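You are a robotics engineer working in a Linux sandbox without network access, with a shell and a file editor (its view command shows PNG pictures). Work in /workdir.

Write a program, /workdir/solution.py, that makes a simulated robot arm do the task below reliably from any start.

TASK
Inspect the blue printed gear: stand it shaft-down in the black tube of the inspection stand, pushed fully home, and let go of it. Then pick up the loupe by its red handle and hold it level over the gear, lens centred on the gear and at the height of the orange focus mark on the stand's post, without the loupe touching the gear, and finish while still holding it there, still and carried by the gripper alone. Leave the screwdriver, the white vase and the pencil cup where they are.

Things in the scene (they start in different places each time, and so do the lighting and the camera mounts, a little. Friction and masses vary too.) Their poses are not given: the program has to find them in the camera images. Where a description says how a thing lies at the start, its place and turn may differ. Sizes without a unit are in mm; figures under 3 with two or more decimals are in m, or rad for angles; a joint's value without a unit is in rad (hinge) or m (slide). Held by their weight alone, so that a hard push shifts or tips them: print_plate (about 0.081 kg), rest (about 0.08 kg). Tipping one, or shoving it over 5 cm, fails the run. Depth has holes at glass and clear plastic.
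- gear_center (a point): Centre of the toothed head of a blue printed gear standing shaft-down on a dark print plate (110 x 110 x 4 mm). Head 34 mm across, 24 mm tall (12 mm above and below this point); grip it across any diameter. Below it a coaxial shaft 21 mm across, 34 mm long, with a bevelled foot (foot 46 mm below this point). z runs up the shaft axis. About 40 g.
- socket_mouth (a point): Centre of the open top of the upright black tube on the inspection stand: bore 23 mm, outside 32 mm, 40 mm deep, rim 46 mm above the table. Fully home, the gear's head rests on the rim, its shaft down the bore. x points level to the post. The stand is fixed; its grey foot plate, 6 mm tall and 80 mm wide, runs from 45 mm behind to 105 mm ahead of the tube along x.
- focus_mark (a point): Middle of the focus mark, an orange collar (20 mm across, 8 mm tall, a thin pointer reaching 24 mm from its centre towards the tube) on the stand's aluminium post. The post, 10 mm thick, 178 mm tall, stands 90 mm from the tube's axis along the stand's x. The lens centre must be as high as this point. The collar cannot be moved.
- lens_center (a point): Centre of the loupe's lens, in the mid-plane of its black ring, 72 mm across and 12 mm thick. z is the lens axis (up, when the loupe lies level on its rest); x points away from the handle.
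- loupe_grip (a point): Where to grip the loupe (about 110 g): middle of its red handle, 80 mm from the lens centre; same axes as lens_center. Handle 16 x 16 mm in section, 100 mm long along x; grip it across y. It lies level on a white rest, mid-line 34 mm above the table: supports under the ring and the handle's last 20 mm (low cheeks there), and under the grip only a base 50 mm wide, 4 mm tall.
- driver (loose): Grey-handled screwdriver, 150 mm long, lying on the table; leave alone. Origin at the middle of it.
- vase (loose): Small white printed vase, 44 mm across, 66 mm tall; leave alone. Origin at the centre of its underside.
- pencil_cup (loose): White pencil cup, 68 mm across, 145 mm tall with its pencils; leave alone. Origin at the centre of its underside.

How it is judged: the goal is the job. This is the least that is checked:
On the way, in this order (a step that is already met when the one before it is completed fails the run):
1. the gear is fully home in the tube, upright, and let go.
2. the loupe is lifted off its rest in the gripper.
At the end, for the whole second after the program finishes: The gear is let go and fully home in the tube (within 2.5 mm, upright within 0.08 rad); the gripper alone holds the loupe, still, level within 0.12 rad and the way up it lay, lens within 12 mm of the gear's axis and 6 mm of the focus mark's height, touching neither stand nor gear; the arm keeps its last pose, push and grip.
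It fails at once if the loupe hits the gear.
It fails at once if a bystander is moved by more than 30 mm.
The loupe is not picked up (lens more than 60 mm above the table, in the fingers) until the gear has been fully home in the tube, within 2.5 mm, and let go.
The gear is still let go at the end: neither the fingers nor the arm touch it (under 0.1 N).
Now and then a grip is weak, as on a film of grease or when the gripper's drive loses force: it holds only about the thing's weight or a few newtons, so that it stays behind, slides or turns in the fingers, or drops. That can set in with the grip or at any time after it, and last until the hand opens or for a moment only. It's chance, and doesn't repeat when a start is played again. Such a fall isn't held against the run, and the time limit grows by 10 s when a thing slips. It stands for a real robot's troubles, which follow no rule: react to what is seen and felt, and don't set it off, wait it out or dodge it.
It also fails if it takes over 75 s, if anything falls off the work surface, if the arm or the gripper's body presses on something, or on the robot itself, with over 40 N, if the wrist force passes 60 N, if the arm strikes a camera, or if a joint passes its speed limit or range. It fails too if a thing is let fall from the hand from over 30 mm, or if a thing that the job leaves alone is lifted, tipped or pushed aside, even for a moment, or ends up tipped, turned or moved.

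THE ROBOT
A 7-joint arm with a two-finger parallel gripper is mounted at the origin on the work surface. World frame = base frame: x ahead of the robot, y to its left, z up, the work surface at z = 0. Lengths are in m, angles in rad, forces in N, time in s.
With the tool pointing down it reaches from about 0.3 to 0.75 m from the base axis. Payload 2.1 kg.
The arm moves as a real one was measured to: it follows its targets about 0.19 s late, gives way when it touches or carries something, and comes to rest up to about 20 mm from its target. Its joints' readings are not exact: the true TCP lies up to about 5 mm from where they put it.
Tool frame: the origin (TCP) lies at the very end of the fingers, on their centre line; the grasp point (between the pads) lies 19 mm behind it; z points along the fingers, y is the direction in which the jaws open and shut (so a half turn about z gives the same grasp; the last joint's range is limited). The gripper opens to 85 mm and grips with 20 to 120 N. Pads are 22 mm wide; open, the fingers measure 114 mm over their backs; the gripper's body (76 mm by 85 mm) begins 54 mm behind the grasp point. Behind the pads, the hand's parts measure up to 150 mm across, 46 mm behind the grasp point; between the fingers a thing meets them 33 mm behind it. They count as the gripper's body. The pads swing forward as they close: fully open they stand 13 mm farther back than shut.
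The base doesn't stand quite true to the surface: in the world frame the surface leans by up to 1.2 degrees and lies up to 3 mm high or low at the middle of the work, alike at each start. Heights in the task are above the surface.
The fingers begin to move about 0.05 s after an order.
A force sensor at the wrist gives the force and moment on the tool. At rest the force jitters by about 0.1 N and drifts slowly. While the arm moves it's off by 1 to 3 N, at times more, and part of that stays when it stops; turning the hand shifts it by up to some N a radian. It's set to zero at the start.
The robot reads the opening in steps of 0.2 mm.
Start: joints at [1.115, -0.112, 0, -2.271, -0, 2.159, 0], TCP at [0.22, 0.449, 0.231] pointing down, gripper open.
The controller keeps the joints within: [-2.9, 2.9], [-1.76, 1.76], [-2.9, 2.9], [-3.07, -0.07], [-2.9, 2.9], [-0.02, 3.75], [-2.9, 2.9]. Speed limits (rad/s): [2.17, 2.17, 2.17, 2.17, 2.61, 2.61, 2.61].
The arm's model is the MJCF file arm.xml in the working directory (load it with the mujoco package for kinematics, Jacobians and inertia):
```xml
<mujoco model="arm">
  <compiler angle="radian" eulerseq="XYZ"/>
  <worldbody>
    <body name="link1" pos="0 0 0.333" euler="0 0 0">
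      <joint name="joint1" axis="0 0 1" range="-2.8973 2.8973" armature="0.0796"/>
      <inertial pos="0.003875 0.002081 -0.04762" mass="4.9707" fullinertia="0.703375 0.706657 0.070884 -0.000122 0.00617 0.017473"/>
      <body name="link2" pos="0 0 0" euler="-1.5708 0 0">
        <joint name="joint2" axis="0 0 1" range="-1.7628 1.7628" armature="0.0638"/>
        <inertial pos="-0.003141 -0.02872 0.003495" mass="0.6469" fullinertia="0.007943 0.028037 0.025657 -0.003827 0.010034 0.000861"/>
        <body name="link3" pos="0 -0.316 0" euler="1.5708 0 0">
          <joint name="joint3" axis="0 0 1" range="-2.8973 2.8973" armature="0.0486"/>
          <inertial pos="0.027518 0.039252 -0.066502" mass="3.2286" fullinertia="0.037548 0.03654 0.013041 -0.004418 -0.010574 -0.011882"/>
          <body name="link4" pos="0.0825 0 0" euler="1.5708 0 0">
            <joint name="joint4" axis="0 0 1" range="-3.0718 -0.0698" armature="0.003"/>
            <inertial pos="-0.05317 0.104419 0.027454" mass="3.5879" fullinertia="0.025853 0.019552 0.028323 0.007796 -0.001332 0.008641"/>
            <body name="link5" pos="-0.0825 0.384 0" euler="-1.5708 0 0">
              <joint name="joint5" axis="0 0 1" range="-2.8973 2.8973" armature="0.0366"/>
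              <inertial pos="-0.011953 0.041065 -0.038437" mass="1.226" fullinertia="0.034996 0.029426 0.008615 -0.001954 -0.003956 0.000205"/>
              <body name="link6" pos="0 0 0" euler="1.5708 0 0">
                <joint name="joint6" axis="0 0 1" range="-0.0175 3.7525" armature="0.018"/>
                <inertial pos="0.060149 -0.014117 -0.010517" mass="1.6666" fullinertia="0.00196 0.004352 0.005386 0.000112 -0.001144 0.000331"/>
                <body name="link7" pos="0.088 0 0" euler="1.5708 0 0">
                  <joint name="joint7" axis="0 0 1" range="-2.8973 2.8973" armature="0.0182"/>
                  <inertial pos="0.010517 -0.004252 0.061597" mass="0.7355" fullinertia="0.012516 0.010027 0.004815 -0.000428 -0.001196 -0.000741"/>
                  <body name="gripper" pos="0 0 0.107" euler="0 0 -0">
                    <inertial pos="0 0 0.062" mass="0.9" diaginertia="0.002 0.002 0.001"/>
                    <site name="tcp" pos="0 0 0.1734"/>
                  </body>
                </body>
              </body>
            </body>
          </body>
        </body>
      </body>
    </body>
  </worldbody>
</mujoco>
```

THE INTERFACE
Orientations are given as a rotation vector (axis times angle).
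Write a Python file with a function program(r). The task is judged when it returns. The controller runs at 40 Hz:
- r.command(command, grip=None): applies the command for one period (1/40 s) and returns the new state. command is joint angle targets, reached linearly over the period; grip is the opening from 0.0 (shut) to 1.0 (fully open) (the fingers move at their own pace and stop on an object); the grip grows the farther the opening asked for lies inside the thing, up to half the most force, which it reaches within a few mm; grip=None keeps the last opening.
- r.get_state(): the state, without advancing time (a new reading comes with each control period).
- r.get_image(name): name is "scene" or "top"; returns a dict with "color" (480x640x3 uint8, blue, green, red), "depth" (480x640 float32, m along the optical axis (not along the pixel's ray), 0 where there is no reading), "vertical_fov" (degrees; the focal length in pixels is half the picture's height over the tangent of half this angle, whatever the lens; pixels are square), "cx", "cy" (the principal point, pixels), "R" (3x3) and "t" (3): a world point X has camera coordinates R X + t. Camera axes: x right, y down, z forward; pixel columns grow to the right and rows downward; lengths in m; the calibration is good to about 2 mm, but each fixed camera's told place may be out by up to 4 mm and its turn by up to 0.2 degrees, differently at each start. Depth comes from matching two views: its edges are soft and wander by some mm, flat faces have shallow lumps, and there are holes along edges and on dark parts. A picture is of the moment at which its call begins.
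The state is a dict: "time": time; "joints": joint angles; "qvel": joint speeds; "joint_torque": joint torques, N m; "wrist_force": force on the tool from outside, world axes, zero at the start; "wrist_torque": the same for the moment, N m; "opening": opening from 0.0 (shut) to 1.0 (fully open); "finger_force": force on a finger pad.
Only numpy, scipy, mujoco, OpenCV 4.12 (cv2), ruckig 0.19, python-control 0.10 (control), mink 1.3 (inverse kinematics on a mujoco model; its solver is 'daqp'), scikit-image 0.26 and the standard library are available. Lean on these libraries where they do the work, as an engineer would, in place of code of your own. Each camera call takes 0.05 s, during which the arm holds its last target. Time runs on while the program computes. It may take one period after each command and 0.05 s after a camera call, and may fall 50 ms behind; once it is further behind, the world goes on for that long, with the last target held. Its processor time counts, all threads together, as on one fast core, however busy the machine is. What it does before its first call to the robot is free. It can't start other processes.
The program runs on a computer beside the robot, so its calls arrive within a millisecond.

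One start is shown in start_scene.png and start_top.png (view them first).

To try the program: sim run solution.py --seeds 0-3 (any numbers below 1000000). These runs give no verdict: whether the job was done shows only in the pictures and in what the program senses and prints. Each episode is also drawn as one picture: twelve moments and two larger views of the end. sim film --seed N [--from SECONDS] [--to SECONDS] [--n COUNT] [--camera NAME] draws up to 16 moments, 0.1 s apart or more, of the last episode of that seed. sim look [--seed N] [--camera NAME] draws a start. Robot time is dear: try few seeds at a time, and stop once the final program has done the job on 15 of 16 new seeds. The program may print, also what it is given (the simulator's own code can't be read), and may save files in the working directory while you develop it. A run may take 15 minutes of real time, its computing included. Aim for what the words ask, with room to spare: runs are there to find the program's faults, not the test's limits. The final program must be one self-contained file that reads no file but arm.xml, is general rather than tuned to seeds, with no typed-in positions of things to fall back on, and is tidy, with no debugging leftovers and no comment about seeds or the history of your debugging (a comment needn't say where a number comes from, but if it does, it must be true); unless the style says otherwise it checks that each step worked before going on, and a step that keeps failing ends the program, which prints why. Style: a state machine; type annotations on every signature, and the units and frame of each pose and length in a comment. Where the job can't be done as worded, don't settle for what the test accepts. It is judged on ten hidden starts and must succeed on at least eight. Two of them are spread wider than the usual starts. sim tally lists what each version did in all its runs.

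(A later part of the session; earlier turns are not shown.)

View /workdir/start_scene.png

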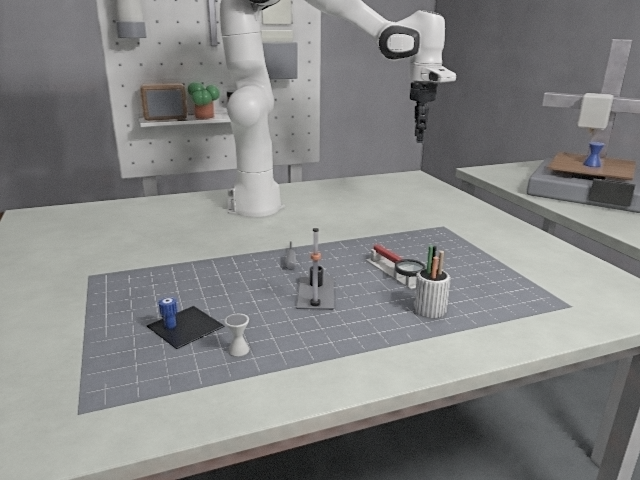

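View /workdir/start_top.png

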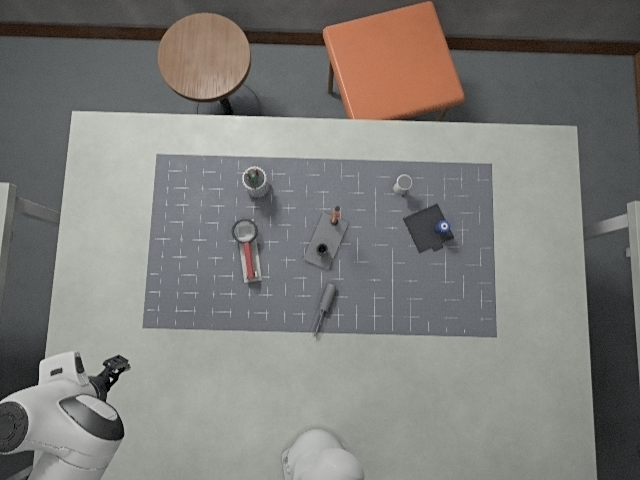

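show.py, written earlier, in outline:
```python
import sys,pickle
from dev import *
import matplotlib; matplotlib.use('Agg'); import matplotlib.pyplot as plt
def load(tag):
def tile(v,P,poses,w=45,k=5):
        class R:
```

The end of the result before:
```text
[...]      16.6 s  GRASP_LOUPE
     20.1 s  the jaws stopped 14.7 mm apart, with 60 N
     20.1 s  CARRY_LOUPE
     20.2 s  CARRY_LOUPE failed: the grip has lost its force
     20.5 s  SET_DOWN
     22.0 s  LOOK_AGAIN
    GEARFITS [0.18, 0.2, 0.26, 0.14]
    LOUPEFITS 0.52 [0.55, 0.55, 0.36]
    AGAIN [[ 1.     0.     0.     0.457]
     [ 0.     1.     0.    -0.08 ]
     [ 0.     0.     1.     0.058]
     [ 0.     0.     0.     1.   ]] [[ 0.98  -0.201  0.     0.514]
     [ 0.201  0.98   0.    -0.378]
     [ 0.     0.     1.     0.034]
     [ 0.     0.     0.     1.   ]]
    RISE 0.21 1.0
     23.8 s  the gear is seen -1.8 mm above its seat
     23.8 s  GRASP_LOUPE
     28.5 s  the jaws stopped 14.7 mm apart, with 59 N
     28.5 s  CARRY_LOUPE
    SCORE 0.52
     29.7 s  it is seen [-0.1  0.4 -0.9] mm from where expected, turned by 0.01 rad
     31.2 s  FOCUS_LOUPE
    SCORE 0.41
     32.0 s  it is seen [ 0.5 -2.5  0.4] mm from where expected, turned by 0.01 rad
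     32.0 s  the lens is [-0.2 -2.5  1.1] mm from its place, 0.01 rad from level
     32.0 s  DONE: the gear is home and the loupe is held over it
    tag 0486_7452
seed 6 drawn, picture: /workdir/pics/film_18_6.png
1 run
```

```bash
cd /workdir; cat > t5.py <<'E'
from show import *
np.set_printoptions(precision=2,suppress=True,linewidth=160)
for tag in sys.argv[1:]:
    d=load(tag);S=[l[2] for l in d['log']];V=np.array([s['qvel'] for s in S])/[2.17,2.17,2.17,2.17,2.61,2.61,2.61];i=abs(V).max(1).argmax();print(tag,S[i]['time'],V[i],S[i]['joints'])
    F=np.array([s['finger_force'] for s in S]);w=np.nonzero((F>3)&(F<50))[0];print([(round(S[i]['time'],2),int(F[i]),round(S[i]['opening']*85,1)) for i in w[::3]][:30])
E
python3 t5.py 1371_6102 0486_7452 1624_7406; sim run dev_weak.py --seeds 2,3 2>&1 | grep -v -e GEARH -e RISE -e HELD
```

```text
1371_6102 9.2417 [ 0.04 -0.12 -0.   -0.16 -0.12  0.82  0.03] [-0.6   0.93 -0.   -1.16  0.07  1.85  0.29]
[(6.44, 13, 33.4), (31.64, 22, 15.5)]
0486_7452 25.1917 [ 0.01  0.6  -0.01  0.35 -0.    0.21 -0.39] [-0.73 -0.35 -0.   -2.69 -0.01  2.34 -0.25]
[(4.87, 12, 33.4), (20.23, 27, 15.3), (20.31, 23, 15.5), (20.38, 23, 15.5), (20.46, 23, 15.5), (20.53, 23, 15.5), (20.61, 23, 15.5), (20.68, 23, 15.5), (20.76, 23, 15.5), (20.83, 23, 15.5)]
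1624_7406 21.8667 [ 0.2  -0.05 -0.02 -0.11 -0.59  0.11  0.35] [-0.33  0.21 -0.   -2.34  0.65  2.86  1.26]
[(6.09, 12, 33.4), (19.59, 39, 32.0)]
seed 2: ran (52.78 s, 2.52 s of it while the program computed)
  peaks (forces smoothed over 0.04 s; joint_speed as a share of its limit): {'wrist_N': 13.61, 'joint_speed': 0.68}
  printed:
      0.0 s  SURVEY
    GEARFITS [0.41, 0.19]
    LOUPEFITS 0.56 [0.57, 0.42, 0.57]
    STAND [ 0.6236 -0.0468  0.046 ] [ 0.7064 -0.0813  0.1212] [ 0.5387 -0.311   0.05  ] [0.5605 0.2677 0.034 ]
      0.0 s  GRASP_GEAR
      6.1 s  the jaws stopped 32.0 mm apart, with 60 N
      6.1 s  CARRY_GEAR
      8.4 s  SEAT_GEAR
    SCORE 0.32
      8.8 s  it is seen [0.7 0.8 0.9] mm from where expected, turned by 0.00 rad
     13.1 s  the hand went 30.7 mm down with the gear, [-1.  0.] mm from where it was aimed
     13.1 s  the gear is seen 0.6 mm above its seat
     13.1 s  RELEASE_GEAR
     13.1 s  arm error [-1.2 -1.3  0. ]
     14.3 s  the gear is seen 0.9 mm above its seat
     14.3 s  GRASP_LOUPE
     18.2 s  the jaws stopped 14.9 mm apart, with 58 N
     18.2 s  CARRY_LOUPE
    SCORE 0.5
     19.3 s  it is seen [ 0.1 -0.4  0. ] mm from where expected, turned by 0.00 rad
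     20.0 s  CARRY_LOUPE failed: the grip has lost its force
     20.3 s  SET_DOWN
    SCORE 0.52
     20.3 s  it is seen [-0.3  1.8 -0.6] mm from where expected, turned by 0.01 rad
     24.0 s  LOOK_AGAIN
    GEARFITS [0.28, 0.31, 0.37, 0.25]
    LOUPEFITS 0.56 [0.57, 0.4, 0.57]
    AGAIN [[ 1.     0.     0.     0.623]
     [ 0.     1.     0.    -0.046]
     [ 0.     0.     1.     0.058]
     [ 0.     0.     0.     1.   ]] [[ 0.984 -0.18   0.     0.586]
     [ 0.18   0.984  0.     0.138]
     [ 0.     0.     1.     0.008]
     [ 0.     0.     0.     1.   ]]
     25.4 s  the gear is seen 0.8 mm above its seat
     25.4 s  GRASP_LOUPE
     29.6 s  the jaws stopped 14.4 mm apart, with 60 N
     29.6 s  CARRY_LOUPE
     29.7 s  CARRY_LOUPE failed: the grip has lost its force
     29.9 s  SET_DOWN
     31.7 s  LOOK_AGAIN
    GEARFITS [0.28, 0.31, 0.37, 0.25]
    LOUPEFITS 0.55 [0.56, 0.39, 0.56]
    AGAIN [[ 1.     0.     0.     0.623]
     [ 0.     1.     0.    -0.046]
     [ 0.     0.     1.     0.058]
     [ 0.     0.     0.     1.   ]] [[ 0.991 -0.135  0.     0.584]
     [ 0.135  0.991  0.     0.135]
     [ 0.     0.     1.     0.008]
     [ 0.     0.     0.     1.   ]]
     33.1 s  the gear is seen 0.9 mm above its seat
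     33.1 s  GRASP_LOUPE
     37.3 s  the jaws stopped 14.4 mm apart, with 60 N
     37.3 s  CARRY_LOUPE
     38.4 s  CARRY_LOUPE failed: the grip has lost its force
     38.7 s  SET_DOWN
    SCORE 0.44
     38.7 s  it is seen [ -3.7   0.4 -17.8] mm from where expected, turned by 0.23 rad
     43.0 s  LOOK_AGAIN
    GEARFITS [0.28, 0.31, 0.37, 0.25]
    LOUPEFITS 0.55 [0.56, 0.41, 0.56]
    AGAIN [[ 1.     0.     0.     0.623]
     [ 0.     1.     0.    -0.046]
     [ 0.     0.     1.     0.058]
     [ 0.     0.     0.     1.   ]] [[ 0.995 -0.101  0.     0.523]
     [ 0.101  0.995  0.    -0.076]
     [ 0.     0.     1.     0.008]
     [ 0.     0.     0.     1.   ]]
     44.2 s  the gear is seen 0.9 mm above its seat
     44.2 s  GRASP_LOUPE
     48.2 s  the jaws stopped 14.4 mm apart, with 59 N
     48.2 s  CARRY_LOUPE
    SCORE 0.55
     49.5 s  it is seen [-0.3  2.  -0.8] mm from where expected, turned by 0.01 rad
     50.5 s  FOCUS_LOUPE
    SCORE 0.43
     51.3 s  it is seen [ 0.1 -0.6  0.2] mm from where expected, turned by 0.01 rad
     51.3 s  the lens is [ 0.9 -0.6 -0.5] mm from its place, 0.00 rad from level
     51.3 s  DONE: the gear is home and the loupe is held over it
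    tag 0620_7349
seed 3: ran (32.97 s, 1.43 s of it while the program computed)
  peaks (forces smoothed over 0.04 s; joint_speed as a share of its limit): {'wrist_N': 13.86, 'joint_speed': 0.52}
  printed:
      0.0 s  SURVEY
    GEARFITS [0.36, 0.23]
    LOUPEFITS 0.6 [0.62, 0.62, 0.4]
    STAND [0.5093 0.0345 0.046 ] [0.5989 0.0428 0.1338] [0.5747 0.3258 0.05  ] [ 0.5044 -0.3357  0.034 ]
      0.0 s  GRASP_GEAR
      4.8 s  the jaws stopped 32.0 mm apart, with 60 N
      4.8 s  CARRY_GEAR
      7.0 s  SEAT_GEAR
    SCORE 0.38
      7.5 s  it is seen [-0.   1.1  0.7] mm from where expected, turned by 0.00 rad
     12.1 s  the hand went 34.6 mm down with the gear, [-0.5  0.3] mm from where it was aimed
     12.1 s  the gear is seen -0.3 mm above its seat
     12.1 s  RELEASE_GEAR
     12.1 s  arm error [ 0.  -0.8 -0. ]
     13.3 s  the gear is seen -0.1 mm above its seat
     13.3 s  GRASP_LOUPE
     17.1 s  the jaws stopped 14.9 mm apart, with 59 N
     17.1 s  CARRY_LOUPE
    SCORE 0.52
     18.2 s  it is seen [-0.1  0.8 -0.3] mm from where expected, turned by 0.00 rad
     18.7 s  CARRY_LOUPE failed: the grip has lost its force
     19.0 s  SET_DOWN
    SCORE 0.54
     19.0 s  it is seen [ -0.2  -0.5 -11. ] mm from where expected, turned by 0.14 rad
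     22.9 s  LOOK_AGAIN
    GEARFITS [0.22, 0.23, 0.32, 0.19]
    LOUPEFITS 0.57 [0.58, 0.58, 0.4]
    AGAIN [[1.    0.    0.    0.508]
     [0.    1.    0.    0.034]
     [0.    0.    1.    0.058]
     [0.    0.    0.    1.   ]] [[ 0.987 -0.158  0.     0.444]
     [ 0.158  0.987  0.    -0.221]
     [ 0.     0.     1.     0.008]
     [ 0.     0.     0.     1.   ]]
     24.4 s  the gear is seen -0.0 mm above its seat
     24.4 s  GRASP_LOUPE
     28.5 s  the jaws stopped 14.4 mm apart, with 59 N
     28.5 s  CARRY_LOUPE
    SCORE 0.54
     29.8 s  it is seen [-0.2  1.  -0.5] mm from where expected, turned by 0.01 rad
     31.2 s  FOCUS_LOUPE
    SCORE 0.53
     31.5 s  it is seen [ 0.3 -2.  -0.4] mm from where expected, turned by 0.01 rad
     31.5 s  the lens is [-0.4 -2.1 -0.4] mm from its place, 0.00 rad from level
     31.5 s  DONE: the gear is home and the loupe is held over it
    tag 1923_5157
seed 2 drawn, picture: /workdir/pics/film_20_2.png
seed 3 drawn, picture: /workdir/pics/film_20_3.png
2 run
```

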